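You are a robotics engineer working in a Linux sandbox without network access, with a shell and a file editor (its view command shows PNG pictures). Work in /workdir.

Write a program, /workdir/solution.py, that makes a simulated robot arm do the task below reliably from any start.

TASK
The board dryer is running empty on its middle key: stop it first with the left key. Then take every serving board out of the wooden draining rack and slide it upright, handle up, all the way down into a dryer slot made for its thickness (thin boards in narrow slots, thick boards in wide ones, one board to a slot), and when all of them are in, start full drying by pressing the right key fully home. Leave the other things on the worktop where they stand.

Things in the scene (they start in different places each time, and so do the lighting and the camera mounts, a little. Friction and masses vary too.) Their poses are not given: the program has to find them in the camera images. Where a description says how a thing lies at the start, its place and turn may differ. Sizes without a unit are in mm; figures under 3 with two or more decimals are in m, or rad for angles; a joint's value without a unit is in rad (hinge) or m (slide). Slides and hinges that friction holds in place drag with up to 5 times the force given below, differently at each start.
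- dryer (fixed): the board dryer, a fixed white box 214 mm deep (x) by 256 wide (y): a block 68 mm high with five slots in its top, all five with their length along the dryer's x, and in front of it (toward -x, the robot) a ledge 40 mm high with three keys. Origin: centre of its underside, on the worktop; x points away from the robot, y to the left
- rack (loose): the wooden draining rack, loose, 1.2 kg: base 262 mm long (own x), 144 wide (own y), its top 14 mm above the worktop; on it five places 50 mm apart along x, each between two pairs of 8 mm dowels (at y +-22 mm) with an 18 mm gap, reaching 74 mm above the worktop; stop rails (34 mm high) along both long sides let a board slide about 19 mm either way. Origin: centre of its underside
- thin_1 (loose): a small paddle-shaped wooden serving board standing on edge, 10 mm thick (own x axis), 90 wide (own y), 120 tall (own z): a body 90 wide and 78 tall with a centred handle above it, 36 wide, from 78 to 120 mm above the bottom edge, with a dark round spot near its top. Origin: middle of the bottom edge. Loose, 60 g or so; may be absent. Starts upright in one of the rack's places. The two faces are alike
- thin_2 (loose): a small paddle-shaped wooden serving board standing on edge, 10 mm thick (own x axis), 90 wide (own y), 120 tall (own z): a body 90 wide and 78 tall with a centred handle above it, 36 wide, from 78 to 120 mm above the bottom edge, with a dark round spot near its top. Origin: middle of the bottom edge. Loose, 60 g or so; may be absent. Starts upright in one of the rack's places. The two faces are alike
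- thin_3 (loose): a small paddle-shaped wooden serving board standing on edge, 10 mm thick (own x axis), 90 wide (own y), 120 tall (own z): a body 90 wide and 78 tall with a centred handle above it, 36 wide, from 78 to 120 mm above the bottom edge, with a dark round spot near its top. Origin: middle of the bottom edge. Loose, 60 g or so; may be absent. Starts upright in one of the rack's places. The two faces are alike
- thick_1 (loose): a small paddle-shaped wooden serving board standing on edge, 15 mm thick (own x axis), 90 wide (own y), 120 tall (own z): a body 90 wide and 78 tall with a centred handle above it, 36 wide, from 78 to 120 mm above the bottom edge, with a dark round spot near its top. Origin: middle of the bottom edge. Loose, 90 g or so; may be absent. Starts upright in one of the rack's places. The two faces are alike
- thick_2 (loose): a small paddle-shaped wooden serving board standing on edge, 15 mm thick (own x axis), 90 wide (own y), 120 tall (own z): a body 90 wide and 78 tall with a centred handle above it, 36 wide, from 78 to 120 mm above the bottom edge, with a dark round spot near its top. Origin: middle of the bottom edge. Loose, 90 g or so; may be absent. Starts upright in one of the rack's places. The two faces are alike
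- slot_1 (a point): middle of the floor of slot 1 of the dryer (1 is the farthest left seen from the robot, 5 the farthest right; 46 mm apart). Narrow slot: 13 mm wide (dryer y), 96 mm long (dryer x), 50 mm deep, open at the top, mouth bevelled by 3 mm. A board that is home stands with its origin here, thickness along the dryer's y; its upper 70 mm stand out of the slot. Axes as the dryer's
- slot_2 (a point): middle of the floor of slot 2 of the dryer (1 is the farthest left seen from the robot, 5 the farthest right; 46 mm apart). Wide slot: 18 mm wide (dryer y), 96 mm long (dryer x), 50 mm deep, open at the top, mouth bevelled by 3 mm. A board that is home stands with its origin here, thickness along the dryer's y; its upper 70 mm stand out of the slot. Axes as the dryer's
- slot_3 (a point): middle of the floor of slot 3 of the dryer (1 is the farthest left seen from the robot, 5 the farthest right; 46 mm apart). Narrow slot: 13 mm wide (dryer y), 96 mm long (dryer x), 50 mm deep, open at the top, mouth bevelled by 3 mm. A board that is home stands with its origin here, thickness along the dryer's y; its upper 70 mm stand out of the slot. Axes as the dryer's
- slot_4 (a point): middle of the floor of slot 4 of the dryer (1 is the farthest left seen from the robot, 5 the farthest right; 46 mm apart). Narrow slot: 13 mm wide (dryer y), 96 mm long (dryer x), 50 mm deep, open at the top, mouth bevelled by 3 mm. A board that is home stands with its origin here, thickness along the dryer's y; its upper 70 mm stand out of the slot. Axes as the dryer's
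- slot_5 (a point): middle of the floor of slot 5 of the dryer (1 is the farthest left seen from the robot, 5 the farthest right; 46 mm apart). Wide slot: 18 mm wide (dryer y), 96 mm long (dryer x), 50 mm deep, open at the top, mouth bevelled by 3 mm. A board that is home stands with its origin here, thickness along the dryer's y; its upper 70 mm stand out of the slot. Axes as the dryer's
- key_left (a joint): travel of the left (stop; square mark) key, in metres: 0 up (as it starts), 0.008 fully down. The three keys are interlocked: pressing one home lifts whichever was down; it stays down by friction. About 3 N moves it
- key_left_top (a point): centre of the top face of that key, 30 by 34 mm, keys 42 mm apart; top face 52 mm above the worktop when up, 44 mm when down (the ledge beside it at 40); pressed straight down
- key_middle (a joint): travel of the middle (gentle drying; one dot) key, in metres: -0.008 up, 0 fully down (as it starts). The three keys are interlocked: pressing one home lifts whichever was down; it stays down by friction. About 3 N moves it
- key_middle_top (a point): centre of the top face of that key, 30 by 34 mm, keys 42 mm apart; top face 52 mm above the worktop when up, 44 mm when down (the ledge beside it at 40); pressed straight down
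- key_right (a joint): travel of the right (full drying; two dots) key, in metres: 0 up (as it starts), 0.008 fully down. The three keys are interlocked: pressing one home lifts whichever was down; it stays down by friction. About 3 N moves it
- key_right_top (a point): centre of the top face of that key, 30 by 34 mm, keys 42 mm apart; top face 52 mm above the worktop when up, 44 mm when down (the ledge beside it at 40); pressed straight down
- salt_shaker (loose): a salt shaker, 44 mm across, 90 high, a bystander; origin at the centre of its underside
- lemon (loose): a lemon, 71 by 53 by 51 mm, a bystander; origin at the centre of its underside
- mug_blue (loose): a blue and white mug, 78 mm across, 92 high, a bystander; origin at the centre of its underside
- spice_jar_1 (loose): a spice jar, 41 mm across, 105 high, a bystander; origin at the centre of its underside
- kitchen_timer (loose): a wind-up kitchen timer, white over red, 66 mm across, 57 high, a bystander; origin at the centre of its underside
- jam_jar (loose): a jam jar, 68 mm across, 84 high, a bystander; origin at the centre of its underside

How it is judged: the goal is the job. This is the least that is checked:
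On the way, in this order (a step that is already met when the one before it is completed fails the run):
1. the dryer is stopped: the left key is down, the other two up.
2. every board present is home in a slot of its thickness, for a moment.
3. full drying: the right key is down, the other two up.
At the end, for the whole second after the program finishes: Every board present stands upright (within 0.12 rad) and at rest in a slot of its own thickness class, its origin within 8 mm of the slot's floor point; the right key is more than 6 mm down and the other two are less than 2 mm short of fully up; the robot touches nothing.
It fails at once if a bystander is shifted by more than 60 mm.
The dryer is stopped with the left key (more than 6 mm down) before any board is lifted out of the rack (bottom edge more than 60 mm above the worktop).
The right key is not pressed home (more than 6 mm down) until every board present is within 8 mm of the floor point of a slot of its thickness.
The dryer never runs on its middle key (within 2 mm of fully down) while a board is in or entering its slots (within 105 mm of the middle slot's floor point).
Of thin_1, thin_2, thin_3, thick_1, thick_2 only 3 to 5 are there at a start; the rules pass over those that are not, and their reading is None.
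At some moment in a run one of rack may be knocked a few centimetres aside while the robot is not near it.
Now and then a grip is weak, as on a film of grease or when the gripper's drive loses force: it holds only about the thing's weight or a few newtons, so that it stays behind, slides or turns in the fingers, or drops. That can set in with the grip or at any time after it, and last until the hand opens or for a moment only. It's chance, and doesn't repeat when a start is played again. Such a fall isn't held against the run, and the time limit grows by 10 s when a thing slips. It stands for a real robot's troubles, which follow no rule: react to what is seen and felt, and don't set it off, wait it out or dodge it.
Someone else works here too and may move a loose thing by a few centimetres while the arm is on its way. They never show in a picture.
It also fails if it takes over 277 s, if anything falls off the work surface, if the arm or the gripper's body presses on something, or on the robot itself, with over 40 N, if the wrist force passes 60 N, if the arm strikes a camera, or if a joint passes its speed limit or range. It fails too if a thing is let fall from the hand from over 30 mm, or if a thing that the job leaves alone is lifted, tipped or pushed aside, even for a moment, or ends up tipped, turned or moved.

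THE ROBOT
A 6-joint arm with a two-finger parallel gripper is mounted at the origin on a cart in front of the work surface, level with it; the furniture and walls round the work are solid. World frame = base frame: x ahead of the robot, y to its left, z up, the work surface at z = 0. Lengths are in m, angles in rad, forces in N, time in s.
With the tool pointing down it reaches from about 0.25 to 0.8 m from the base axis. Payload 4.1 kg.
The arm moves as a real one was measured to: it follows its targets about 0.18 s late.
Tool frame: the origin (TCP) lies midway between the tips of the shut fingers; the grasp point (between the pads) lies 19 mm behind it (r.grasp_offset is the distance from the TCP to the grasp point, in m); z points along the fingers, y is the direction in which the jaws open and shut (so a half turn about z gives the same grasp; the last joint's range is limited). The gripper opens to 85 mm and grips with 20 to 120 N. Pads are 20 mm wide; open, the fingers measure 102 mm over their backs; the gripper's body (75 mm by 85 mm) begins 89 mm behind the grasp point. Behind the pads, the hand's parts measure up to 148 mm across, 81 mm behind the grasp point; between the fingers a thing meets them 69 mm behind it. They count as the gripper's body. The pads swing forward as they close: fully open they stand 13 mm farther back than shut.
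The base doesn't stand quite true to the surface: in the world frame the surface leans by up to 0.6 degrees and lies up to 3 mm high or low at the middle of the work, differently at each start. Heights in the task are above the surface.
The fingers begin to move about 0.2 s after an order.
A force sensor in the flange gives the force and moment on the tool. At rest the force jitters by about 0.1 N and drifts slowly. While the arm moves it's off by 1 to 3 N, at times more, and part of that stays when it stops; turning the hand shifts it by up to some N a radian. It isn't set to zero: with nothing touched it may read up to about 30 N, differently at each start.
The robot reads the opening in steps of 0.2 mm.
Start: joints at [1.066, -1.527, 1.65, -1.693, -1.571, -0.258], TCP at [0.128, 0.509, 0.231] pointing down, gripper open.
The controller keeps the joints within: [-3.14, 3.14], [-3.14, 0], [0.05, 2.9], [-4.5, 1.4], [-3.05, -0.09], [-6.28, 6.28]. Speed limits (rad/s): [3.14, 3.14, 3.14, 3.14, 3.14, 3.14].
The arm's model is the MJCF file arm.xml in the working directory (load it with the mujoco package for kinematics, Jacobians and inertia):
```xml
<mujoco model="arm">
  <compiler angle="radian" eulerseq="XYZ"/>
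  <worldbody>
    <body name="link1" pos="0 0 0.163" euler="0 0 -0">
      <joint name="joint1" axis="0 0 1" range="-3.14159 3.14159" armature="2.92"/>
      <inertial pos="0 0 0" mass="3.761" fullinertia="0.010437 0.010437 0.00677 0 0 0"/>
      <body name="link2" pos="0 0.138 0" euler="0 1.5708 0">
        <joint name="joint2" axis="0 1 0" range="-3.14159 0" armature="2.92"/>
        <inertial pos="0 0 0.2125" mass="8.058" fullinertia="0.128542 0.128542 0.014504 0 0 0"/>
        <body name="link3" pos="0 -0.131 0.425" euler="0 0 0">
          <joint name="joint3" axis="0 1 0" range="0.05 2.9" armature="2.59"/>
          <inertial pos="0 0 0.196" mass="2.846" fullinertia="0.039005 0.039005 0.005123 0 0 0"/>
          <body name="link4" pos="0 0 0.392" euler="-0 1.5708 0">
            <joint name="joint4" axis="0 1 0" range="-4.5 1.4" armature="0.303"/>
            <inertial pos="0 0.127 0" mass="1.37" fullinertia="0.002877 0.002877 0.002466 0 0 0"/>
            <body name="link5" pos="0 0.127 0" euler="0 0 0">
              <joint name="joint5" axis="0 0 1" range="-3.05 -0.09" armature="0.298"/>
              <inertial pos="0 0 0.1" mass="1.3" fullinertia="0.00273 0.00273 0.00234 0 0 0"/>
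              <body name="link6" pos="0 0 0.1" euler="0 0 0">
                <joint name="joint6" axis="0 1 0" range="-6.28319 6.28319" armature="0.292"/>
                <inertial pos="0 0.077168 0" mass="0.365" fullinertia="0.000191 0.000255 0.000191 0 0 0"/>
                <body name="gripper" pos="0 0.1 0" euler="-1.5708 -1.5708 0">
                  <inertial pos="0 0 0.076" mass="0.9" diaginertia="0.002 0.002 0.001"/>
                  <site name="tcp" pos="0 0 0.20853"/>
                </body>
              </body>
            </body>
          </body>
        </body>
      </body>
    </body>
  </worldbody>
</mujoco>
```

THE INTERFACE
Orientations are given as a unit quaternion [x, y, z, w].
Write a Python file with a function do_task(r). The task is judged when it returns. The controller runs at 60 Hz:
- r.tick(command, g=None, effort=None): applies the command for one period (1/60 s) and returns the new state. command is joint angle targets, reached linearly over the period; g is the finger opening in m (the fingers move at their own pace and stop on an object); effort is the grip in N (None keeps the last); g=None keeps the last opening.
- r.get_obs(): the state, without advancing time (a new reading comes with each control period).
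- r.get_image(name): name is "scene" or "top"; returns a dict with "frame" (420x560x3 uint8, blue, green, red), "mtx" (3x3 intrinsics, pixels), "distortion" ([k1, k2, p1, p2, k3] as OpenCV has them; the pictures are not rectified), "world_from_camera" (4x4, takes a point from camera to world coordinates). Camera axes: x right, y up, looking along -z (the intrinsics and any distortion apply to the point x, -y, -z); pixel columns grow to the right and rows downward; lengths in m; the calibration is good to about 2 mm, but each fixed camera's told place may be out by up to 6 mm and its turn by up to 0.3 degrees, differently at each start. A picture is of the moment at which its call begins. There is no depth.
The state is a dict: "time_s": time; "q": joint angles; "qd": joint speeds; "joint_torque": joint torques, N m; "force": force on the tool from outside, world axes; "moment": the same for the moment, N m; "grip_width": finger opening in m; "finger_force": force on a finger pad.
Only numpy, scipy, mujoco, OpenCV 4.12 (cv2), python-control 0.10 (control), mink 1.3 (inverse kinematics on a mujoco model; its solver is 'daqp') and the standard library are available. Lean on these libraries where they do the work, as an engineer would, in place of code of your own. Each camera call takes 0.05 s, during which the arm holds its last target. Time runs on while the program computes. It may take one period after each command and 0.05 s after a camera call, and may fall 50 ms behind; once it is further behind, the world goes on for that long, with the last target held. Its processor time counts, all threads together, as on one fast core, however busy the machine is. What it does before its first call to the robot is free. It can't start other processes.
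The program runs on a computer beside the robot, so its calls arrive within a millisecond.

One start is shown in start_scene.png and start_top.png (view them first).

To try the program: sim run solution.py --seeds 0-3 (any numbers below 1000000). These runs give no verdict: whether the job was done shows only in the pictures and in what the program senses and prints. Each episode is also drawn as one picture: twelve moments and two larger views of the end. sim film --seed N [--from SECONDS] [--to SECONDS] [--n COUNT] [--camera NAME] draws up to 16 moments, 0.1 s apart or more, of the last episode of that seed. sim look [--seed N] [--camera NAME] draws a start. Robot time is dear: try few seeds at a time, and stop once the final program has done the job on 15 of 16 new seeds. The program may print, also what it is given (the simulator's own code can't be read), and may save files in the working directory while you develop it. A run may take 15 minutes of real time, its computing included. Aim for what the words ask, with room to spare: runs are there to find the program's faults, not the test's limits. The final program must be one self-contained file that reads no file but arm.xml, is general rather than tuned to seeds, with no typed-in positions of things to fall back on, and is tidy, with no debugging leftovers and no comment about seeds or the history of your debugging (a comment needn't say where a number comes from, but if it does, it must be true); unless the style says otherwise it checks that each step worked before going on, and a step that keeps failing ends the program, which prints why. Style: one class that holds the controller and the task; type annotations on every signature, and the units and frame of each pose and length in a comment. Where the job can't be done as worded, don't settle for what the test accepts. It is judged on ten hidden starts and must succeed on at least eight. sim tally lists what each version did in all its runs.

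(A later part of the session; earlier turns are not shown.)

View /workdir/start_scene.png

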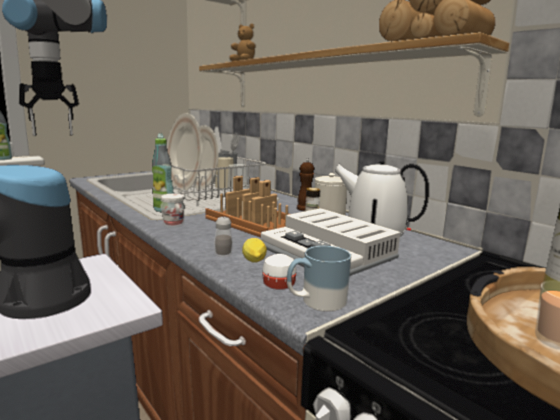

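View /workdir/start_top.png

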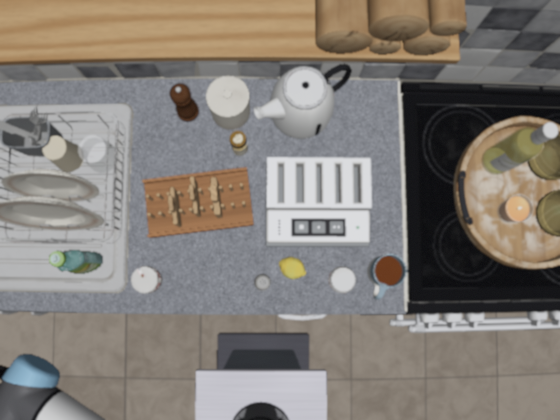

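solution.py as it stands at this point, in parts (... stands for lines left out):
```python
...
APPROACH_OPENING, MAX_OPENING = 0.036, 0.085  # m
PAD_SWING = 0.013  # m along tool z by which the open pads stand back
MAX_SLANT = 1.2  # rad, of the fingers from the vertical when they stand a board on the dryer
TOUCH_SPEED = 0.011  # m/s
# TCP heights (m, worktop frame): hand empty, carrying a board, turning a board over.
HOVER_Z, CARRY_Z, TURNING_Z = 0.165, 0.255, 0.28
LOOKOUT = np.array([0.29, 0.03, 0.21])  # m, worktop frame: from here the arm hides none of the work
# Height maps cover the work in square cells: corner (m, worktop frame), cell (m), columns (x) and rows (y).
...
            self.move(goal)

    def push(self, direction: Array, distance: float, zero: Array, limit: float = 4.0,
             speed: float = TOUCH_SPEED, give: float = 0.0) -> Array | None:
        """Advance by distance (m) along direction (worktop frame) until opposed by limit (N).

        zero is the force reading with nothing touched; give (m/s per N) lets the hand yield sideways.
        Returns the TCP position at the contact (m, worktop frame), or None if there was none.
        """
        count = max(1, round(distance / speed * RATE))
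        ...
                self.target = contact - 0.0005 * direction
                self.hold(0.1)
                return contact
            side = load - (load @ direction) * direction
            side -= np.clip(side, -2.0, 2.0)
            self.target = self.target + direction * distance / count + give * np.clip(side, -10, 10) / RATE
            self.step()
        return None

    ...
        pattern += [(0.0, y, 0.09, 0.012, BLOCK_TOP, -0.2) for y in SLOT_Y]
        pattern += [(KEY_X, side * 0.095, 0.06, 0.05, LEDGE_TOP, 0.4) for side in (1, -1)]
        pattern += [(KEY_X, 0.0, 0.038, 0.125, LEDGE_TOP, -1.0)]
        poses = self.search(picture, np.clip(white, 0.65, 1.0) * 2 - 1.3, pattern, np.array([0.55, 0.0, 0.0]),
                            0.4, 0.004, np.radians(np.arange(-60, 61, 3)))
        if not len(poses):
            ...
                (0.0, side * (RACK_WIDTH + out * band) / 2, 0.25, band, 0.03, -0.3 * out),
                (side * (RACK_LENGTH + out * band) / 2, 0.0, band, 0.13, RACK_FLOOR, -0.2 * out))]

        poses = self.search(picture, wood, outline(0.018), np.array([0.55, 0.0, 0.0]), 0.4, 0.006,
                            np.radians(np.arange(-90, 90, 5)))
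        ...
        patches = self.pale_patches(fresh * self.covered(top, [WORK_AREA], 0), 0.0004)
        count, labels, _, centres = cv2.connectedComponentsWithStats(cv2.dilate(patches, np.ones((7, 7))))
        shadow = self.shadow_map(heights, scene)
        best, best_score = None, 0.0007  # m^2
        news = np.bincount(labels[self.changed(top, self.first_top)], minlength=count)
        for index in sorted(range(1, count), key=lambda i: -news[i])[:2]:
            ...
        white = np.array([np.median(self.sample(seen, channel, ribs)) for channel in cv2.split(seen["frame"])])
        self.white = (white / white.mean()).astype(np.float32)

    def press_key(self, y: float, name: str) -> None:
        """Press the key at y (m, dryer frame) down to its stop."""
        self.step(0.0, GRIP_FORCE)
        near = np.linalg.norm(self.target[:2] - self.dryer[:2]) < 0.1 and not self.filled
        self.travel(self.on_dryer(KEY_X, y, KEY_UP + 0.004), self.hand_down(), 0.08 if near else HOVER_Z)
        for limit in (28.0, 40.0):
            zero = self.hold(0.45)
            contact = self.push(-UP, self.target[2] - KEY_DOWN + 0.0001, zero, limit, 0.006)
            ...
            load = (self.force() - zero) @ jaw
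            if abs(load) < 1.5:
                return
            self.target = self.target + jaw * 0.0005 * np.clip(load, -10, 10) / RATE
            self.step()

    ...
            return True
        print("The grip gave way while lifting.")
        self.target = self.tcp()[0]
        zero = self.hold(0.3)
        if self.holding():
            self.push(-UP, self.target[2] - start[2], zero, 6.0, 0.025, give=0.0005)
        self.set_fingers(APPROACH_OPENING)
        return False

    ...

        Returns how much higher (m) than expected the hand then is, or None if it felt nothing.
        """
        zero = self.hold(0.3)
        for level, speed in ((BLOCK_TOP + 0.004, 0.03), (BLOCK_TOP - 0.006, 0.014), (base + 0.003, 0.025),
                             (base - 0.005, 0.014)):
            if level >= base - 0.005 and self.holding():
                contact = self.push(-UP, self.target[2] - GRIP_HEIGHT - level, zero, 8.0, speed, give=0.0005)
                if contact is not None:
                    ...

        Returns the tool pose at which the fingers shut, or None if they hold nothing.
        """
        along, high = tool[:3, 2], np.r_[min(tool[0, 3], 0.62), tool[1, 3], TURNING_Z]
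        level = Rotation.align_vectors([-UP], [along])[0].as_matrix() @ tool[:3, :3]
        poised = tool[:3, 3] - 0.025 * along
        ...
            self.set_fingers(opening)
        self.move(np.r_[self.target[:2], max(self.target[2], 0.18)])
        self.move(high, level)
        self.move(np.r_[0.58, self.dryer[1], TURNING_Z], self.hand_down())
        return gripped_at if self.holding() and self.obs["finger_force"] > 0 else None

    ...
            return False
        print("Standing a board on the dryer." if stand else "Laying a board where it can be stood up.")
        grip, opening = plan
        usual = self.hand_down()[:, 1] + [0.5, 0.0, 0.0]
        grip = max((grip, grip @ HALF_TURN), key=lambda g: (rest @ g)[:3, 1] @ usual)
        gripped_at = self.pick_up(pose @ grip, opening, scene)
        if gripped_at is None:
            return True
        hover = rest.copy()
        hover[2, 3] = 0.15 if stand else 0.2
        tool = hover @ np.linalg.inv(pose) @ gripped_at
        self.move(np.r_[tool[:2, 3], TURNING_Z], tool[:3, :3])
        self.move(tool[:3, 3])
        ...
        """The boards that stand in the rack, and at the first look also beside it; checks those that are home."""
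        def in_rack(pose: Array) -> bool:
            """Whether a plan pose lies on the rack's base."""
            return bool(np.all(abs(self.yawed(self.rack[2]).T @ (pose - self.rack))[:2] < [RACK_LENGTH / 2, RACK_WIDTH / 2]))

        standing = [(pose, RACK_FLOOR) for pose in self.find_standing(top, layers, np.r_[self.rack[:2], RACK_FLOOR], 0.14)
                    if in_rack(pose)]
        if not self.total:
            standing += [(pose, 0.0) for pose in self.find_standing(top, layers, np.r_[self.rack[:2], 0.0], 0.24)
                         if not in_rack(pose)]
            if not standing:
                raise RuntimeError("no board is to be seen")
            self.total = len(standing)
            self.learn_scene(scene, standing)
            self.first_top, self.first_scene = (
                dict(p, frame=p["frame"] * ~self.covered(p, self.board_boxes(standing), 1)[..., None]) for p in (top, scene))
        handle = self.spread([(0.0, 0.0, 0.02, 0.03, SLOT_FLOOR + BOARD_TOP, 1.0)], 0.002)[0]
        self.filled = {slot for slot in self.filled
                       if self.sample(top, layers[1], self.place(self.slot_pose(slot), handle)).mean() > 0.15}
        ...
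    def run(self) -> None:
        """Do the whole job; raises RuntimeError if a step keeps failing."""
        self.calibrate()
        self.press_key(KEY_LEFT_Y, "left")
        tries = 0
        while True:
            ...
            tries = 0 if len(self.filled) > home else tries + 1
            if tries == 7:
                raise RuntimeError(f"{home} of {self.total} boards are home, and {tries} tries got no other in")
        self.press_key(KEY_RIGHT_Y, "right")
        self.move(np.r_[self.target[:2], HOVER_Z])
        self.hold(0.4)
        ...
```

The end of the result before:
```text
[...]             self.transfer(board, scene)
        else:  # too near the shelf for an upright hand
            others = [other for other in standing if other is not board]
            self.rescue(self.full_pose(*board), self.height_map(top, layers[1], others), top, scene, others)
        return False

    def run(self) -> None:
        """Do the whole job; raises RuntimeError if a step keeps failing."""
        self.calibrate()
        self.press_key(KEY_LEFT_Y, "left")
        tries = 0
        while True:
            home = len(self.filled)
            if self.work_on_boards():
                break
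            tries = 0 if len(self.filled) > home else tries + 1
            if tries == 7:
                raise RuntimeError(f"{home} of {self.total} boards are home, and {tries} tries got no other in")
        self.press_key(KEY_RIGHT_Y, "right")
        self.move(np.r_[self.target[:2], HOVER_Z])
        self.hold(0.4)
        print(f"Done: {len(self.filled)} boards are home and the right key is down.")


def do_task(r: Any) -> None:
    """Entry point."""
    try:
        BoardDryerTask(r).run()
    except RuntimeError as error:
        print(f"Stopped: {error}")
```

```bash
cd /workdir; python - <<'E'
s=open('solution.py').read()
def rep(a,b,n=1):
    global s
    assert s.count(a)==n,(s.count(a),a)
    s=s.replace(a,b)
rep('''weight

Standing''','''weight
Standing''')
rep('''             speed: float = TOUCH_SPEED, give: float = 0.0) -> Array | None:''','''             speed: float = TOUCH_SPEED, loaded: bool = False) -> Array | None:''')
rep('''        zero is the force reading with nothing touched; give (m/s per N) lets the hand yield sideways.
''','''        zero is the force reading (N) with nothing touched, speed is in m/s. A loaded hand yields
        sideways, and stops if it loses its board.
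''')
rep('''            side = load - (load @ direction) * direction
            side -= np.clip(side, -2.0, 2.0)
            self.target = self.target + direction * distance / count + give * np.clip(side, -10, 10) / RATE
''','''            if loaded:
                if not self.holding():
                    break
                side = load - (load @ direction) * direction
                self.target = self.target + GIVE * np.clip(side - np.clip(side, -2, 2), -10, 10) / RATE
            self.target = self.target + direction * distance / count
''')
rep("give=0.0005","loaded=True",2)
rep("jaw * 0.0005 * np.clip","jaw * GIVE * np.clip")
rep('''TOUCH_SPEED = 0.011  # m/s
''','''TOUCH_SPEED = 0.011  # m/s
GIVE = 0.0005  # m/s per N at which the hand yields to a sideways load
''')
rep('''        zero = self.hold(0.3)
        if self.holding():
            self.push(-UP, self.target[2] - start[2], zero, 6.0, 0.025, loaded=True)
''','''        self.push(-UP, self.target[2] - start[2], self.hold(0.3), 6.0, 0.025, loaded=True)
''')
rep("if level >= base - 0.005 and self.holding():","if level >= base - 0.005:")
rep('''        for level, speed in ((BLOCK_TOP + 0.004''','''        # Heights (m) of the bottom edge, and speeds (m/s) down to them: slow where a contact is likely.
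        for level, speed in ((BLOCK_TOP + 0.004''')
rep('''    def press_key(self, y: float, name: str) -> None:
        """Press the key at y (m, dryer frame) down to its stop."""''','''    def press_key(self, y: float, name: str, height: float) -> None:
        """Press the key at y (m, dryer frame) down to its stop, coming over at height (m, worktop frame)."""''')
rep('''        near = np.linalg.norm(self.target[:2] - self.dryer[:2]) < 0.1 and not self.filled
''','')
rep("0.08 if near else HOVER_Z)","height)")
rep('press_key(KEY_LEFT_Y, "left")','press_key(KEY_LEFT_Y, "left", BLOCK_TOP + 0.012)')
rep('press_key(KEY_RIGHT_Y, "right")','press_key(KEY_RIGHT_Y, "right", HOVER_Z)')
rep("        for limit in (28.0, 40.0):","        for limit in (28.0, 40.0):  # N")
rep("np.array([0.55, 0.0, 0.0])","WORK_AREA.mean(axis=0)",2)
rep('''            self.first_top, self.first_scene = (
                dict(p, frame=p["frame"] * ~self.covered(p, self.board_boxes(standing), 1)[..., None]) for p in (top, scene))
''','''            boxes = self.board_boxes(standing)
            self.first_top = dict(top, frame=top["frame"] * ~self.covered(top, boxes + self.rack_boxes(), 1)[..., None])
            self.first_scene = dict(scene, frame=scene["frame"] * ~self.covered(scene, boxes, 1)[..., None])
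''')
rep("best, best_score = None, 0.0007  # m^2","missing = len(standing) + len(self.filled) < self.total\n        best, best_score = None, 0.0007 if missing else 0.0025  # m^2")
rep('''            return bool(np.all(abs(self.yawed(self.rack[2]).T @ (pose - self.rack))[:2] < [RACK_LENGTH / 2, RACK_WIDTH / 2]))

        standing = [(pose, RACK_FLOOR) for pose in self.find_standing(top, layers, np.r_[self.rack[:2], RACK_FLOOR], 0.14)
                    if in_rack(pose)]
''','''            x, y, _ = self.yawed(self.rack[2]).T @ (pose - self.rack)
            return abs(x) < RACK_LENGTH / 2 and abs(y) < RACK_WIDTH / 2

        poses = self.find_standing(top, layers, np.r_[self.rack[:2], RACK_FLOOR], 0.14)
        standing = [(pose, RACK_FLOOR) for pose in poses if in_rack(pose)]
''')
rep('''            standing += [(pose, 0.0) for pose in self.find_standing(top, layers, np.r_[self.rack[:2], 0.0], 0.24)
                         if not in_rack(pose)]
''','''            poses = self.find_standing(top, layers, np.r_[self.rack[:2], 0.0], 0.24)
            standing += [(pose, 0.0) for pose in poses if not in_rack(pose)]
''')
rep('''        usual = self.hand_down()[:, 1] + [0.5, 0.0, 0.0]
''','''        usual = self.hand_down()[:, 1] + [0.5, 0.0, 0.0]  # jaw direction that keeps the last joint mid-range
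''')
rep('''        hover[2, 3] = 0.15 if stand else 0.2
''','''        hover[2, 3] = 0.15 if stand else 0.2  # m, worktop frame: above the boards that are home
''')
rep("np.r_[0.58, self.dryer[1], TURNING_Z]","np.r_[self.on_dryer(-0.03, 0.0, 0.0)[:2], TURNING_Z]")
rep("np.r_[min(tool[0, 3], 0.62), tool[1, 3], TURNING_Z]","np.r_[min(tool[0, 3], WRIST_MAX_X - 0.07), tool[1, 3], TURNING_Z]")
open('solution.py','w').write(s)
E
sed -n 290,560p solution.py; awk 'length>120{print FILENAME": "FNR" "length}' solution.py
```

```bash
cd /workdir; sed -n 560,790p solution.py
```

```text
            spots = (np.column_stack([columns, rows]) - reach) * cell @ self.yawed(yaw)[:2, :2].T
            found = np.column_stack([score[rows, columns], spots + centre[:2], np.full(len(rows), yaw)])
            peaks.append(found[np.linalg.norm(spots, axis=1) < radius])
        found = np.vstack(peaks)
        return found[np.argsort(-found[:, 0]), 1:]

    @staticmethod
    def spread(pattern: list[Patch], spacing: float) -> tuple[Array, Array]:
        """Points (m, the pattern's frame) about spacing (m) apart on the patches, and their weights."""
        points, weights = [], []
        for x, y, size_x, size_y, z, weight in pattern:
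            along = [(np.arange(n) + 0.5) / n - 0.5 for n in np.maximum(2, np.rint([size_x / spacing, size_y / spacing]))]
            u, v = (grid.ravel() for grid in np.meshgrid(*along))
            points.append(np.column_stack([x + size_x * u, y + size_y * v, np.full(u.size, z)]))
            weights.append(np.full(u.size, weight / u.size))
        return np.vstack(points), np.concatenate(weights)

    def refine(self, picture: Picture, layer: Array, pattern: list[Patch], pose: Array,
               base: float, spacing: float) -> tuple[Array, float]:
        """The best plan pose near pose for a pattern with its origin at height base (m), and its score."""
        points, weights = self.spread(pattern, spacing)
        unit = np.array([0.002, 0.002, 0.03])
        fit = minimize(lambda d: -weights @ self.sample(picture, layer, self.place(pose + d * unit, points, base)),
                       np.zeros(3), method="Nelder-Mead",
                       options={"initial_simplex": np.vstack([np.zeros(3), np.eye(3)]), "xatol": 0.05, "fatol": 1e-3})
        return pose + fit.x * unit, -fit.fun

    def find_dryer(self, picture: Picture) -> Array:
        """The empty dryer's plan pose: a white top with dark keys and slots, then its outer edges."""
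        white = picture["frame"].min(axis=2)
        white /= np.percentile(white, 97)
        pattern = [(0.0, side * y, 0.11, 0.018, BLOCK_TOP, 0.2) for side in (1, -1) for y in (0.023, 0.069, 0.115)]
        pattern += [(0.0, y, 0.09, 0.012, BLOCK_TOP, -0.2) for y in SLOT_Y]
        pattern += [(KEY_X, side * 0.095, 0.06, 0.05, LEDGE_TOP, 0.4) for side in (1, -1)]
        pattern += [(KEY_X, 0.0, 0.038, 0.125, LEDGE_TOP, -1.0)]
        poses = self.search(picture, np.clip(white, 0.65, 1.0) * 2 - 1.3, pattern, WORK_AREA.mean(axis=0),
                            0.4, 0.004, np.radians(np.arange(-60, 61, 3)))
        if not len(poses):
            raise RuntimeError("the dryer is not to be seen")
        pose = poses[0]
        edges = []  # point (m) and outward normal, dryer frame
        for u in np.linspace(-1, 1, 25):
            edges += [(BLOCK_HALF_X, 0.115 * u, BLOCK_TOP, 1, 0, 0), (LEDGE_FRONT, 0.115 * u, LEDGE_TOP, -1, 0, 0)]
            for side in (1, -1):
                edges += [(0.052 * u, side * BLOCK_HALF_Y, BLOCK_TOP, 0, side, 0),
                          (KEY_X + 0.028 * u, side * BLOCK_HALF_Y, LEDGE_TOP, 0, side, 0)]
        points, normals = np.hsplit(np.array(edges), 2)
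        offsets = np.arange(-0.008, 0.0081, 0.00025)  # m, along the normals
        # Unknowns: x, y, yaw, and slack for the apparent width and for the ledge's front edge.
        effect = np.column_stack([normals[:, :2], np.cross(points, normals)[:, 2], abs(normals[:, 1]), normals[:, 0] < 0])
        for _ in range(3):
            lines = self.place(pose, points[:, None] + normals[:, None] * offsets[:, None])
            slopes = gaussian_filter1d(self.sample(picture, white, lines), 5, order=1, mode="nearest")
            gaps = offsets[slopes.argmin(axis=1)]
            fit = least_squares(lambda d: effect @ d - gaps, np.zeros(5), loss="soft_l1", f_scale=0.0005)
            pose = pose + self.yawed(pose[2]) @ fit.x[:3]
        if np.median(abs(fit.fun)) > 0.0015:
            raise RuntimeError("the dryer's outline does not fit the picture")
        return pose

    def find_rack(self, picture: Picture) -> Array:
        """The rack's plan pose: a wood-coloured rectangle on the grey worktop."""
        blue, green, red = cv2.split(picture["frame"] + 1)
        wood = (np.clip((1 - blue / red) / 0.32, 0, 1) * np.clip((1 - green / red) / 0.085, 0, 1)
                * np.clip((red - 60) / 30, 0, 1))

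        def outline(band: float) -> list[Patch]:
            """Strips of width band (m) just inside and just outside the rack's edges."""
            return [patch for side in (1, -1) for out in (1, -1) for patch in (
                (0.0, side * (RACK_WIDTH + out * band) / 2, 0.25, band, 0.03, -0.3 * out),
                (side * (RACK_LENGTH + out * band) / 2, 0.0, band, 0.13, RACK_FLOOR, -0.2 * out))]

        poses = self.search(picture, wood, outline(0.018), WORK_AREA.mean(axis=0), 0.4, 0.006,
                            np.radians(np.arange(-90, 90, 5)))
        if len(poses):
            pose, score = self.refine(picture, wood, outline(0.006), poses[0], 0.0, 0.004)
            if score > 0.4:
                return pose
        raise RuntimeError("the rack is not to be seen")

    def board_layers(self, picture: Picture, reference: Picture) -> tuple[Array, Array]:
        """Layers of the top picture, 0 to about 1: lit top faces of the boards' pale wood, and that
        wood in any shade. Colours are judged against the rack's redder wood in the reference picture."""
        frame = picture["frame"] + 1
        floor = self.place(self.rack, self.spread([(0.0, 0.0, 0.24, 0.12, RACK_FLOOR, 1.0)], 0.004)[0])
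        rack_wood = [np.median(self.sample(reference, channel, floor)) + 1 for channel in cv2.split(reference["frame"])]
        _, green, red = cv2.split(np.log(frame / np.float32(rack_wood)))
        warm = np.clip((1 - frame[..., 0] / frame[..., 2] - 0.13) / 0.16, 0, 1)
        tops = np.minimum(np.clip((2 * green - red) / 0.42, 0, 1.3), 1.3 * warm)
        pale = np.minimum(np.clip((green - red - 0.015) / 0.04, 0, 1), np.clip(2 * warm, 0, 1))
        pale[frame[..., 1] - frame[..., 0] > 0.78 * (frame[..., 2] - frame[..., 0])] = 0  # yellow, not wood
        return tops.astype(np.float32), pale.astype(np.float32)

    @staticmethod
    def board_pattern(thickness: float) -> list[Patch]:
        """An upright board from above: handle top and shoulders, and strips of what lies round them."""
        beside = thickness / 2 + 0.0025
        pattern = [(0.0, 0.0, thickness, HANDLE_WIDTH, BOARD_TOP, 0.4)]
        for side in (1, -1):
            pattern += [(side * beside, 0.0, 0.005, HANDLE_WIDTH, BOARD_TOP, -0.15),
                        (0.0, side * 0.0315, thickness, 0.027, SHOULDER, 0.2),
                        (0.0, side * 0.043, thickness, 0.004, SHOULDER, 0.1),
                        (0.0, side * 0.047, thickness, 0.004, SHOULDER, -0.15),
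                        (beside, side * 0.036, 0.005, 0.018, SHOULDER, -0.1),
                        (-beside, side * 0.036, 0.005, 0.018, SHOULDER, -0.1)]
        return pattern

    def find_standing(self, picture: Picture, layers: tuple[Array, Array], centre: Array,
                      radius: float) -> list[Array]:
        """Plan poses of the boards that stand within radius (m) of centre (m, worktop frame), at its height."""
        tops, pale = layers
        base = centre[2]
        parts = [self.spread([(0.0, y, 0.005, width, z, 1.0)], 0.002)[0] for y, width, z in
                 ((0.0, 0.032, BOARD_TOP), (0.032, 0.022, SHOULDER), (-0.032, 0.022, SHOULDER))]
        boards: list[Array] = []
        for pose in self.search(picture, tops, self.board_pattern(0.012), centre, radius, 0.002,
                                self.rack[2] + np.radians(np.arange(0, 180, 6)))[:300]:
            footing = self.place(pose, np.outer(np.linspace(-0.04, 0.04, 17), [0, 1, 0]))
            if any((abs((footing - self.place(b, [0, 0, 0])) @ self.yawed(b[2])) < [0.009, 0.045, 1]).all(axis=1).any()
                   for b in boards):
                continue
            points = [self.place(pose, part, base) for part in parts]
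            if min(self.sample(picture, tops, p).mean() for p in points) < 0.25:
                continue
            pose, score = max((self.refine(picture, tops, self.board_pattern(t), pose, base, 0.002)
                               for t in (THIN, THICK)), key=lambda fit: fit[1])
            points = [self.place(pose, part, base) for part in parts]
            weakest = [min(np.percentile(self.sample(picture, layer, p), 20) for p in points) for layer in layers]
            if score > 0.22 and weakest[0] > 0.2 and weakest[1] > 0.6:
                boards.append(pose)
        return boards

    def rack_moved(self, before: Picture) -> bool:
        """Whether the scene camera shows the rack and the boards' lower parts other than before."""
        now = self.picture("scene")
        region = self.covered(now, [self.box(self.rack, 0.0, 0.0, RACK_LENGTH, RACK_WIDTH, 0.0, 0.07)], 0)
        return bool(self.changed(now, before)[region].mean() > 0.03)

    # ------------------------------------------------------------------ a board that has fallen

    def box(self, pose: Array, x: float, y: float, size_x: float, size_y: float, low: float, high: float) -> Array:
        """Corners (m, worktop frame) of a box at x, y (m) in the frame of a plan pose, from height low to high."""
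        return self.place(pose, [(x + i * size_x / 2, y + j * size_y / 2, z)
                                 for i in (1, -1) for j in (1, -1) for z in (low, high)])

    def dryer_boxes(self) -> list[Array]:
        """The dryer's ledge, keys and block, then its slots' floors."""
        return [self.box(self.dryer, -0.1, 0.0, 0.078, 2 * BLOCK_HALF_Y, 0.0, LEDGE_TOP),
                self.box(self.dryer, KEY_X, 0.0, 0.03, 0.118, 0.0, KEY_UP),
                self.box(self.dryer, 0.0, 0.0, 2 * BLOCK_HALF_X, 2 * BLOCK_HALF_Y, 0.0, BLOCK_TOP),
                *(self.box(self.dryer, 0.0, y, 0.096, t + 0.004, 0.0, SLOT_FLOOR) for y, t in zip(SLOT_Y, SLOT_TAKES))]

    def rack_boxes(self) -> list[Array]:
        """The rack's base and rails."""
        return [self.box(self.rack, 0.0, 0.0, RACK_LENGTH, RACK_WIDTH, 0.0, RACK_FLOOR),
                *(self.box(self.rack, 0.0, y, RACK_LENGTH, 0.008, 0.0, 0.034) for y in (0.068, -0.068))]

    def board_boxes(self, standing: list[Standing]) -> list[Array]:
        """Bodies and handles of upright boards, as far as they stand out of a slot."""
        return [box for pose, base in standing for box in (
            self.box(pose, 0.0, 0.0, 0.013, BOARD_WIDTH, BLOCK_TOP if base == SLOT_FLOOR else base, base + SHOULDER),
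            self.box(pose, 0.0, 0.0, 0.013, HANDLE_WIDTH, base + SHOULDER, base + BOARD_TOP))]

    def pale_boxes(self, standing: list[Standing]) -> list[Array]:
        """What is of pale wood and accounted for: dowels, the standing boards and those that are home."""
        dowels = [self.box(self.rack, 0.05 * place + x, y, 0.007, 0.007, RACK_FLOOR, 0.074)
                  for place in range(-2, 3) for x in (0.013, -0.013) for y in (0.022, -0.022)]
        return dowels + self.board_boxes(standing + [(self.slot_pose(slot), SLOT_FLOOR) for slot in self.filled])

    def covered(self, picture: Picture, boxes: list[Array], margin: int) -> Array:
        """Mask of the pixels that the boxes cover, grown by margin pixels."""
        mask = np.zeros(picture["frame"].shape[:2], np.uint8)
        for corners in boxes:
            cv2.fillConvexPoly(mask, cv2.convexHull(np.rint(self.project(picture, corners)).astype(np.int32)), 1)
        return cv2.dilate(mask, np.ones((2 * margin + 1,) * 2)) > 0

    def height_map(self, top: Picture, pale: Array, standing: list[Standing]) -> Array:
        """Heights (m, worktop frame) of the known things; whatever else shows on the worktop counts as tall."""
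        reach = max(MAP_SIZE) // 2
        frame = cv2.GaussianBlur(top["frame"], (0, 0), 1.0)
        known = self.covered(top, self.dryer_boxes() + self.rack_boxes() + self.pale_boxes(standing), 4)
        around = self.covered(top, self.dryer_boxes() + self.rack_boxes(), 20) & ~known
        other = (abs(frame - np.median(frame[around], axis=0)).max(axis=2) > 18) & ~known
        fallen = self.pale_patches(pale * self.changed(top, self.first_top), 0.0003)
        other &= cv2.dilate(fallen, np.ones((11, 11))) == 0
        other = cv2.morphologyEx(other.astype(np.uint8), cv2.MORPH_CLOSE, np.ones((7, 7)))
        other = cv2.morphologyEx(other, cv2.MORPH_OPEN, np.ones((5, 5)))
        tall = BYSTANDER_HEIGHT * other * self.covered(top, [WORK_AREA], 0)
        centre = np.r_[MAP_CORNER + reach * MAP_CELL, 0.05]
        heights = self.rectify(top, tall.astype(np.float32), centre, 0.0, MAP_CELL, reach)
        heights = heights[:MAP_SIZE[1], :MAP_SIZE[0]].copy()
        for corners in self.dryer_boxes() + self.rack_boxes() + self.pale_boxes(standing):
            outline = np.rint((corners[:, :2] - MAP_CORNER) / MAP_CELL * 16).astype(np.int32)
            cv2.fillConvexPoly(heights, cv2.convexHull(outline), corners[:, 2].max(), shift=4)
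        return heights

    @staticmethod
    def pale_patches(pale: Array, area: float) -> Array:
        """Mask of the solid patches of a top layer that cover more than about area (m^2)."""
        solid = cv2.morphologyEx((pale > 0.5).astype(np.uint8), cv2.MORPH_OPEN, np.ones((3, 3)))
        _, labels, stats, _ = cv2.connectedComponentsWithStats(solid)
        return solid * (stats[:, cv2.CC_STAT_AREA] * 0.0023**2 > area)[labels].astype(np.uint8)

    @staticmethod
    def above(heights: Array, points: Array) -> Array:
        """How far (m) each of a rows x columns array of points (m, worktop frame) lies above a height map."""
        cells = ((points[..., :2] - MAP_CORNER) / MAP_CELL).astype(np.float32)
        return points[..., 2] - cv2.remap(heights, cells, None, cv2.INTER_NEAREST)

    @staticmethod
    def shadow_map(heights: Array, picture: Picture) -> Array:
        """Height map (m, worktop frame) below which the picture's camera cannot see."""
        eye = picture["pose"][:3, 3]
        centre = (eye[:2] - MAP_CORNER) / MAP_CELL
        shadow = np.full_like(heights, -1.0)
        for share in np.arange(0.7, 0.995, 0.004):
            nearer = cv2.warpAffine(heights, np.column_stack([np.eye(2) * share, centre * (1 - share)]), MAP_SIZE,
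                                    flags=cv2.INTER_NEAREST | cv2.WARP_INVERSE_MAP)
            np.maximum(shadow, eye[2] + (nearer - eye[2]) / share, out=shadow)
        return shadow

    @staticmethod
    def board_surface(thickness: float) -> tuple[Array, Array]:
        """Points on a board's faces (m, board frame), and each one's outward normal times its area (m^2)."""
        half, wide, narrow = thickness / 2, BOARD_WIDTH / 2, HANDLE_WIDTH / 2
        faces = [(2, -1, (-half, -wide, 0.0), (half, wide, 0.0)),
                 (2, 1, (-half, -narrow, BOARD_TOP), (half, narrow, BOARD_TOP))]
        for side in (1, -1):
            faces.append((2, 1, (-half, side * narrow, SHOULDER), (half, side * wide, SHOULDER)))
            for y, low, high in ((wide, 0.0, SHOULDER), (narrow, SHOULDER, BOARD_TOP)):
                faces += [(0, side, (side * half, -y, low), (side * half, y, high)),
                          (1, side, (-half, side * y, low), (half, side * y, high))]
        points, areas = [], []
        for axis, side, first, last in faces:
            spans = abs(np.subtract(last, first))
            counts = np.maximum(1, np.rint(spans / 0.0055)).astype(int)
            grid = np.stack(np.meshgrid(*((np.arange(n) + 0.5) / n for n in counts)), axis=-1).reshape(-1, 3)
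            points.append(first + grid * np.subtract(last, first))
            areas.append(np.tile(side * np.eye(3)[axis] * np.delete(spans, axis).prod() / len(grid), (len(grid), 1)))
        return np.vstack(points).astype(np.float32), np.vstack(areas).astype(np.float32)

    def agreement(self, view: View, poses: Array, surface: tuple[Array, Array], shadow: Array | None = None) -> Array:
        """For each full pose of a board, the evidence summed over its silhouette (m^2)."""
        picture, evidence = view
        points, areas = surface
        local = np.column_stack([points, np.ones(len(points), np.float32)])
        camera = picture["mtx"] @ np.diag([1, -1, -1]) @ np.linalg.inv(picture["pose"])[:3]
        rays = (camera @ poses).astype(np.float32) @ local.T
        values = cv2.remap(evidence, rays[:, 0] / rays[:, 2], rays[:, 1] / rays[:, 2], cv2.INTER_LINEAR)
        if shadow is not None:
            values *= self.above(shadow, local @ poses[:, :3].transpose(0, 2, 1).astype(np.float32)) > 0
        eye = np.einsum("nij,ni->nj", poses[:, :3, :3], picture["pose"][:3, 3] - poses[:, :3, 3]) - 0.05 * UP
        facing = (eye / np.linalg.norm(eye, axis=1, keepdims=True)).astype(np.float32) @ areas.T
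        return (values * np.maximum(facing, 0)).sum(axis=1)

    @staticmethod
    def view(picture: Picture, evidence: Array) -> View:
        """Pair a picture with a layer of evidence, freed of the lens's distortion."""
        return picture, cv2.undistort(evidence.astype(np.float32), picture["mtx"], picture["distortion"])

    @staticmethod
    def chroma(picture: Picture) -> Array:
        """Per pixel, the logarithms of blue over red and of green over red."""
        logs = np.log(picture["frame"] + 1)
        return logs[..., :2] - logs[..., 2:]

    @staticmethod
    def changed(picture: Picture, before: Picture) -> Array:
        """Mask of the pixels that differ between two pictures."""
        return abs(picture["frame"] - before["frame"]).max(axis=2) > 14

solution.py: 301 122
solution.py: 339 122
solution.py: 576 122
solution.py: 578 126
solution.py: 638 122
solution.py: 736 124
```

```text

    def scene_pale(self, scene: Picture) -> Array:
        """Layer of the scene picture, 0 to 1: the colour of the boards."""
        return np.clip(2.5 - 2 * np.linalg.norm((self.chroma(scene) - self.scene_wood) / [0.25, 0.1], axis=2), 0, 1)

    def full_pose(self, pose: Array, base: float) -> Array:
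        """Full pose of a board that stands at a plan pose and height (m)."""
        full = np.eye(4)
        full[:3, :3], full[:3, 3] = self.yawed(pose[2]), [pose[0], pose[1], base]
        return full

    def learn_scene(self, scene: Picture, standing: list[Standing]) -> None:
        """Take the boards' colour in the scene picture, and that camera's error, from the standing boards."""
        bodies = [self.box(pose, 0.0, 0.0, THIN, 0.07, base + 0.04, base + 0.07) for pose, base in standing]
        self.scene_wood = np.median(self.chroma(scene)[self.covered(scene, bodies, 0)], axis=0)
        zoom = 4
        fine = dict(scene, mtx=np.array([[zoom, 0, (zoom - 1) / 2], [0, zoom, (zoom - 1) / 2], [0, 0, 1]]) @ scene["mtx"],
                    frame=cv2.resize(self.scene_pale(scene).astype(np.float32), None, fx=zoom, fy=zoom))
        handles = [self.box(pose, 0.0, 0.0, THIN, HANDLE_WIDTH, base + SHOULDER, base + BOARD_TOP) for pose, base in standing]
        near = self.covered(fine, handles, 3 * zoom)
        template = (2.0 * self.covered(fine, self.pale_boxes(standing), 0) - 1) * near
        x, y, width, height = cv2.boundingRect(near.astype(np.uint8))
        slack = 7 * zoom  # pixels
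        match = cv2.matchTemplate(fine["frame"][y - slack:y + height + slack, x - slack:x + width + slack],
                                  template[y:y + height, x:x + width].astype(np.float32), cv2.TM_CCORR)
        right, down = (np.array(cv2.minMaxLoc(match)[3]) - slack) / fine["mtx"][0, 0]
        depth = (scene["pose"][:3, 3] - np.mean(handles, axis=(0, 1))) @ scene["pose"][:3, 2]
        self.camera_shift["scene"] = depth * scene["pose"][:3, :2] @ [-right, down]
        scene["pose"][:3, 3] += self.camera_shift["scene"]

    def find_stray(self, top: Picture, scene: Picture, pale: Array, standing: list[Standing],
                   heights: Array) -> Array | None:
        """Full pose of a board that is neither home nor among the standing ones, if one shows."""
        boxes = self.pale_boxes(standing)
        fresh = pale * ~self.covered(top, boxes, 1)
        in_scene = self.scene_pale(scene)
        fresh_in_scene = in_scene * self.changed(scene, self.first_scene) * ~self.covered(scene, boxes, 1)
        views = self.view(top, fresh - (1 - pale)), self.view(scene, fresh_in_scene - 0.5 * (1 - in_scene))
        patches = self.pale_patches(fresh * self.covered(top, [WORK_AREA], 0), 0.0004)
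        count, labels, _, centres = cv2.connectedComponentsWithStats(cv2.dilate(patches, np.ones((7, 7))))
        shadow = self.shadow_map(heights, scene)
        missing = len(standing) + len(self.filled) < self.total
        best, best_score = None, 0.0007 if missing else 0.0025  # m^2
        news = np.bincount(labels[self.changed(top, self.first_top)], minlength=count)
        for index in sorted(range(1, count), key=lambda i: -news[i])[:2]:
            if news[index] > 40 and best_score < 0.003:
                pose, score = self.fit_resting(views, centres[index], heights, shadow)
                if score > best_score:
                    best, best_score = pose, score
        return best

    def fit_resting(self, views: tuple[View, View], pixel: Array, heights: Array, shadow: Array) -> tuple[Array, float]:
        """The full pose, near a pixel of the top picture, that best fits the top and the scene view
        and rests on the height map, and its score (m^2)."""
        top = views[0][0]
        u, v = cv2.undistortPoints(pixel.reshape(1, 1, 2), top["mtx"], top["distortion"]).ravel()
        eye, ray = top["pose"][:3, 3], top["pose"][:3, :3] @ [u, -v, -1]
        surface = self.board_surface(self.thickness)
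        ground = cv2.erode(heights, np.ones((2, 2)))

        def to_poses(guess: Array) -> Array:
            """Columns of x and y off the ray and z (m) of the board's middle, and its Euler angles (rad)."""
            poses = np.tile(np.eye(4), (guess.shape[1], 1, 1))
            poses[:, :3, :3] = Rotation.from_euler("ZYZ", guess[3:].T).as_matrix()
            poses[:, :3, 3] = eye + np.outer((guess[2] - eye[2]) / ray[2], ray) - 0.05 * poses[:, :3, 2]
            poses[:, :2, 3] += guess[:2].T
            return poses

        def cost(guess: Array) -> Array:
            """Minus the agreement with the pictures, plus penalties for sinking in, floating and height."""
            poses = to_poses(guess)
            gaps = self.above(ground, surface[0] @ poses[:, :3, :3].transpose(0, 2, 1).astype(np.float32)
                              + poses[:, None, :3, 3].astype(np.float32))
            return (0.008 * np.clip(-gaps, 0, 0.005).sum(axis=1) + 0.05 * np.maximum(gaps.min(axis=1), 0)
                    + 0.015 * guess[2] - self.agreement(views[0], poses, surface)
                    - self.agreement(views[1], poses, surface, shadow))

        fits = [differential_evolution(
            cost, [(-0.03, 0.03), (-0.03, 0.03), (0.004, 0.14), (azimuth - 1.0, azimuth + 1.0), (-0.1, 2.6), (-1.8, 1.8)],
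            strategy="randtobest1bin", popsize=12, maxiter=70, tol=0.002, mutation=(0.4, 0.9), recombination=0.9,
            polish=False, vectorized=True, updating="deferred") for azimuth in np.arange(4) * np.pi / 2]
        fit = min(fits, key=lambda f: f.fun)
        return to_poses(fit.x[:, None])[0], 0.015 * fit.x[2] - fit.fun

    def fit_held(self, expected: Array, top_before: Picture, scene_before: Picture,
                 standing: list[Standing]) -> Array:
        """Full pose of the board in the hand, given the expected one and pictures taken without it there."""
        top, scene = self.picture("top"), self.picture("scene")
        boxes, views = self.pale_boxes(standing), []
        for picture, before, pale in ((top, top_before, self.board_layers(top, top_before)[1]),
                                      (scene, scene_before, self.scene_pale(scene))):
            changed = self.changed(picture, before)
            fresh = pale * (changed | ~self.covered(picture, boxes, 1))
            views.append(self.view(picture, fresh - (1 - pale) * ~changed))
        surface = self.board_surface(self.thickness)
        tcp, jaw = self.target, self.turn[:, 1]

        def to_poses(guess: Array) -> Array:
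            """Columns of a turn about the jaws' axis (rad) and a shift (m, worktop frame)."""
            slip = np.tile(np.eye(4), (guess.shape[1], 1, 1))
            slip[:, :3, :3] = Rotation.from_rotvec(np.outer(guess[0], jaw)).as_matrix()
            slip[:, :3, 3] = tcp - slip[:, :3, :3] @ tcp + guess[1:].T
            return slip @ expected

        def cost(guess: Array) -> Array:
            """Minus the agreement with the pictures, plus a penalty for the shift."""
            return 8 * (guess[1:]**2).sum(axis=0) - sum(self.agreement(v, to_poses(guess), surface) for v in views)

        fit = differential_evolution(cost, [(-1.0, 1.0)] + [(-0.012, 0.012)] * 3, popsize=15, maxiter=60, tol=0.001,
                                     polish=False, vectorized=True, updating="deferred")
        return to_poses(fit.x[:, None])[0] if fit.fun < -0.002 else expected

    def hand_points(self, opening: float) -> Array:
        """Points (m, tool frame) that fill the fingers at an opening (m), the linkage, the body and the wrist."""
        sections = [(side * (opening / 2 + 0.004), 0.022, 0.012, np.arange(0, 0.07, 0.005)) for side in (1, -1)]
        sections += [(0.0, 0.035, 0.148, (0.085, 0.1)), (0.0, 0.075, 0.085, (0.108, 0.13, 0.16, 0.2)),
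                     (0.0, 0.11, 0.11, (0.27, 0.33))]
        return self.spread([(0.0, y, size_x, size_y, -back, 1.0)
                            for y, size_x, size_y, backs in sections for back in backs], 0.004)[0]

    def hand_fits(self, tool: Array, hand: Array, obstacles: Array) -> bool:
        """Whether the hand's points at a tool pose (4x4, worktop frame) clear a height map and the shelf."""
        wrist_x = tool[0, 3] - np.array([0.2, 0.42]) * tool[0, 2]  # m: flange, and the wrist's far end when drawn back
        return bool(tool[2, 2] < -0.68 and wrist_x.max() < WRIST_MAX_X
                    and self.above(obstacles, (hand @ tool[:3, :3].T + tool[:3, 3])[None]).min() > -0.0005)

    def plan_pickup(self, pose: Array, obstacles: Array, to_stand: bool) -> tuple[Array, float] | None:
        """A clear grip on a board at a full pose: the tool's pose in the board frame (4x4) and the opening (m).

        If to_stand, only grips with which the board can be stood on the dryer are considered.
        """
        across_x, across_y, across_z = np.eye(3)
        handle = 0.104 * UP
        # Jaw axis, grasp point (m) and usual approach in the board frame, span gripped (m), widest swing (rad).
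        if to_stand:
            kinds = [(across_x, handle, -UP, self.thickness, 1.4), (across_y, handle, -UP, HANDLE_WIDTH, MAX_SLANT)]
        else:
            face = -np.sign(pose[2, 0]) * across_x
            kinds = [(across_y, handle, face, HANDLE_WIDTH, 0.75)]
            kinds += [(across_z, np.array([0.0, y, SHOULDER / 2]), face, SHOULDER, 0.3) for y in (0.034, -0.034)]
        options = []
        for jaw, point, usual, span, swing in kinds:
            opening = min(span + 0.016, MAX_OPENING)
            set_back = PAD_SWING * ((span - 0.007) / MAX_OPENING)**2.3  # m, of the flexed fingertips behind the TCP
            hand = self.hand_points(opening) - set_back * UP
            for angle in np.linspace(-swing, swing, 41):
                along = Rotation.from_rotvec(angle * jaw).apply(usual)
                lean = np.arccos(np.clip(-pose[2, :3] @ along, -1, 1))
                for depth in (0.016, 0.011, 0.007, 0.004, 0.002, 0.0, -0.002):
                    grip = np.eye(4)
                    grip[:3, :3] = np.column_stack([np.cross(jaw, along), jaw, along])
                    grip[:3, 3] = point + (depth + set_back) * along
                    cost = 1.5 * lean**2 + angle**2 - 30 * depth + 100 * max(0.002 - depth, 0) + (span == SHOULDER)
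                    options.append((cost, grip, opening, hand))
        for _, grip, opening, hand in sorted(options, key=lambda option: option[0]):
            if self.hand_fits(pose @ grip, hand, obstacles):
                return grip, opening
        return None

    def upright_rest(self, grip: Array) -> Array:
        """Full pose on a strip between free slots at which to stand a board held by grip (4x4, board frame)."""
        rib = min(RIB_Y, key=lambda y: y + sum(abs(y - SLOT_Y[slot]) < 0.03 for slot in self.filled))
        pose = self.full_pose(np.r_[self.on_dryer(0.0, rib, 0.0)[:2], self.dryer[2] + np.pi / 2], BLOCK_TOP)
        return max((pose, pose @ HALF_TURN), key=lambda p: (p @ grip)[0, 2] - (p @ grip)[1, 2])  # wrist near or left

    def flat_rest(self, grip: Array, opening: float, obstacles: Array) -> Array | None:
        """Full pose at which to lay a board held by grip (4x4, board frame) so that it can then be stood up."""
        face = -np.sign(grip[0, 2]) * UP
        outline = self.spread([(0.0, 0.0, 0.13, 0.1, 0.0, 1.0)], 0.004)[0]
        spots = np.stack(np.meshgrid(np.arange(0.44, 0.7, 0.01), np.arange(-0.3, 0.3, 0.01), 0.0), -1).reshape(-1, 3)
        spots = spots[np.argsort(np.linalg.norm(spots[:, :2] - self.dryer[:2], axis=1))]
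        hand = self.hand_points(opening)
        for heading in np.radians([180, 135, 225, 90, 270]):
            axes = self.yawed(heading)
            under = -self.above(obstacles, spots[:, None] + outline @ axes.T)
            level = under.max(axis=1)
            flat = ((under > level[:, None] - 0.001).mean(axis=1) > 0.55) & ((level == 0) | (abs(level - BLOCK_TOP) < 1e-4))
            for spot, height in list(zip(spots[flat], level[flat]))[:60:3]:
                pose = np.eye(4)
                pose[:3, :3] = np.column_stack([face, np.cross(axes[:, 0], face), axes[:, 0]])
                pose[:3, 3] = spot + (height + self.thickness / 2) * UP - BOARD_TOP / 2 * axes[:, 0]
                tool = pose @ grip
                tool[2, 3] += 0.015
                if self.hand_fits(tool, hand, obstacles) and self.plan_pickup(pose, obstacles, True):
                    return pose
        return None

    # ------------------------------------------------------------------ task

    def calibrate(self) -> None:
        """Feel the dryer with the shut fingers to fix the worktop frame, the dryer and the top camera."""
        self.step(0.0, GRIP_FORCE)
        self.move(np.r_[LOOKOUT[:2], self.target[2]], speed=0.4)
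        self.hold(0.3)
        seen = self.picture("top")
        self.dryer = self.find_dryer(seen)
        ahead, left, _ = self.yawed(self.dryer[2]).T
        ledge, sides, fronts = [], [], []  # TCP at the contacts (m, world frame)
        for side in (1, -1):
            self.travel(self.on_dryer(KEY_X, side * 0.088, 0.051), self.hand_down(), HOVER_Z if side > 0 else 0.075)
            ledge.append(self.touch(-UP, 0.02, "the dryer's ledge"))
            self.move(ledge[-1] + 0.004 * UP)
            sides.append(self.touch(-side * left, 0.04, "the side of a key"))
            self.move(sides[-1] + 0.02 * side * left)
            self.move(self.target + 0.011 * UP + 0.015 * ahead)
            fronts.append(self.touch(ahead, 0.04, "the front of the dryer's block"))
            self.move(fronts[-1] - 0.01 * ahead)
        across = fronts[0] - fronts[1]
        yaw = np.arctan2(-across[0], across[1])
        ahead, left, _ = self.yawed(yaw).T
        centre = (ahead * (ahead @ np.mean(fronts, axis=0) + FINGER_HALF_WIDTH + BLOCK_HALF_X)
                  + left * (left @ np.mean(sides, axis=0)))
        felt = np.array([centre[0], centre[1], yaw])
        if np.any(abs(felt - self.dryer) > [0.02, 0.02, 0.03]):
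            raise RuntimeError("the dryer is not felt where it is seen")
        self.dryer = felt
        top = np.mean(ledge, axis=0)[2] - LEDGE_TOP + BLOCK_TOP
        self.travel(self.on_dryer(0.035, -0.023, top + 0.005), self.hand_down(), top + 0.015)
        block = self.touch(-UP, 0.012, "the top of the dryer's block")
        self.move(block + 0.015 * UP)

        ground = np.array([ledge[0] - LEDGE_TOP * UP, ledge[1] - LEDGE_TOP * UP, block - BLOCK_TOP * UP])
        normal = np.cross(ground[1] - ground[0], ground[2] - ground[0])
        tilt = Rotation.align_vectors([normal / np.linalg.norm(normal)], [UP])[0].as_matrix()
        pivot = centre + 0.05 * UP  # m, worktop frame: keeps its x and y in the world frame
        height = normal @ (ground[0] - centre) / normal[2]
        self.worktop[:3, :3], self.worktop[:3, 3] = tilt, pivot + height * UP - tilt @ pivot
        self.target, self.turn = tilt.T @ (self.target - self.worktop[:3, 3]), tilt.T @ self.turn
        seen["pose"] = np.linalg.inv(self.worktop) @ seen["world_from_camera"]
        self.camera_shift["top"][:2] = (self.dryer - self.find_dryer(seen))[:2]
        seen["pose"][:3, 3] += self.camera_shift["top"]
```

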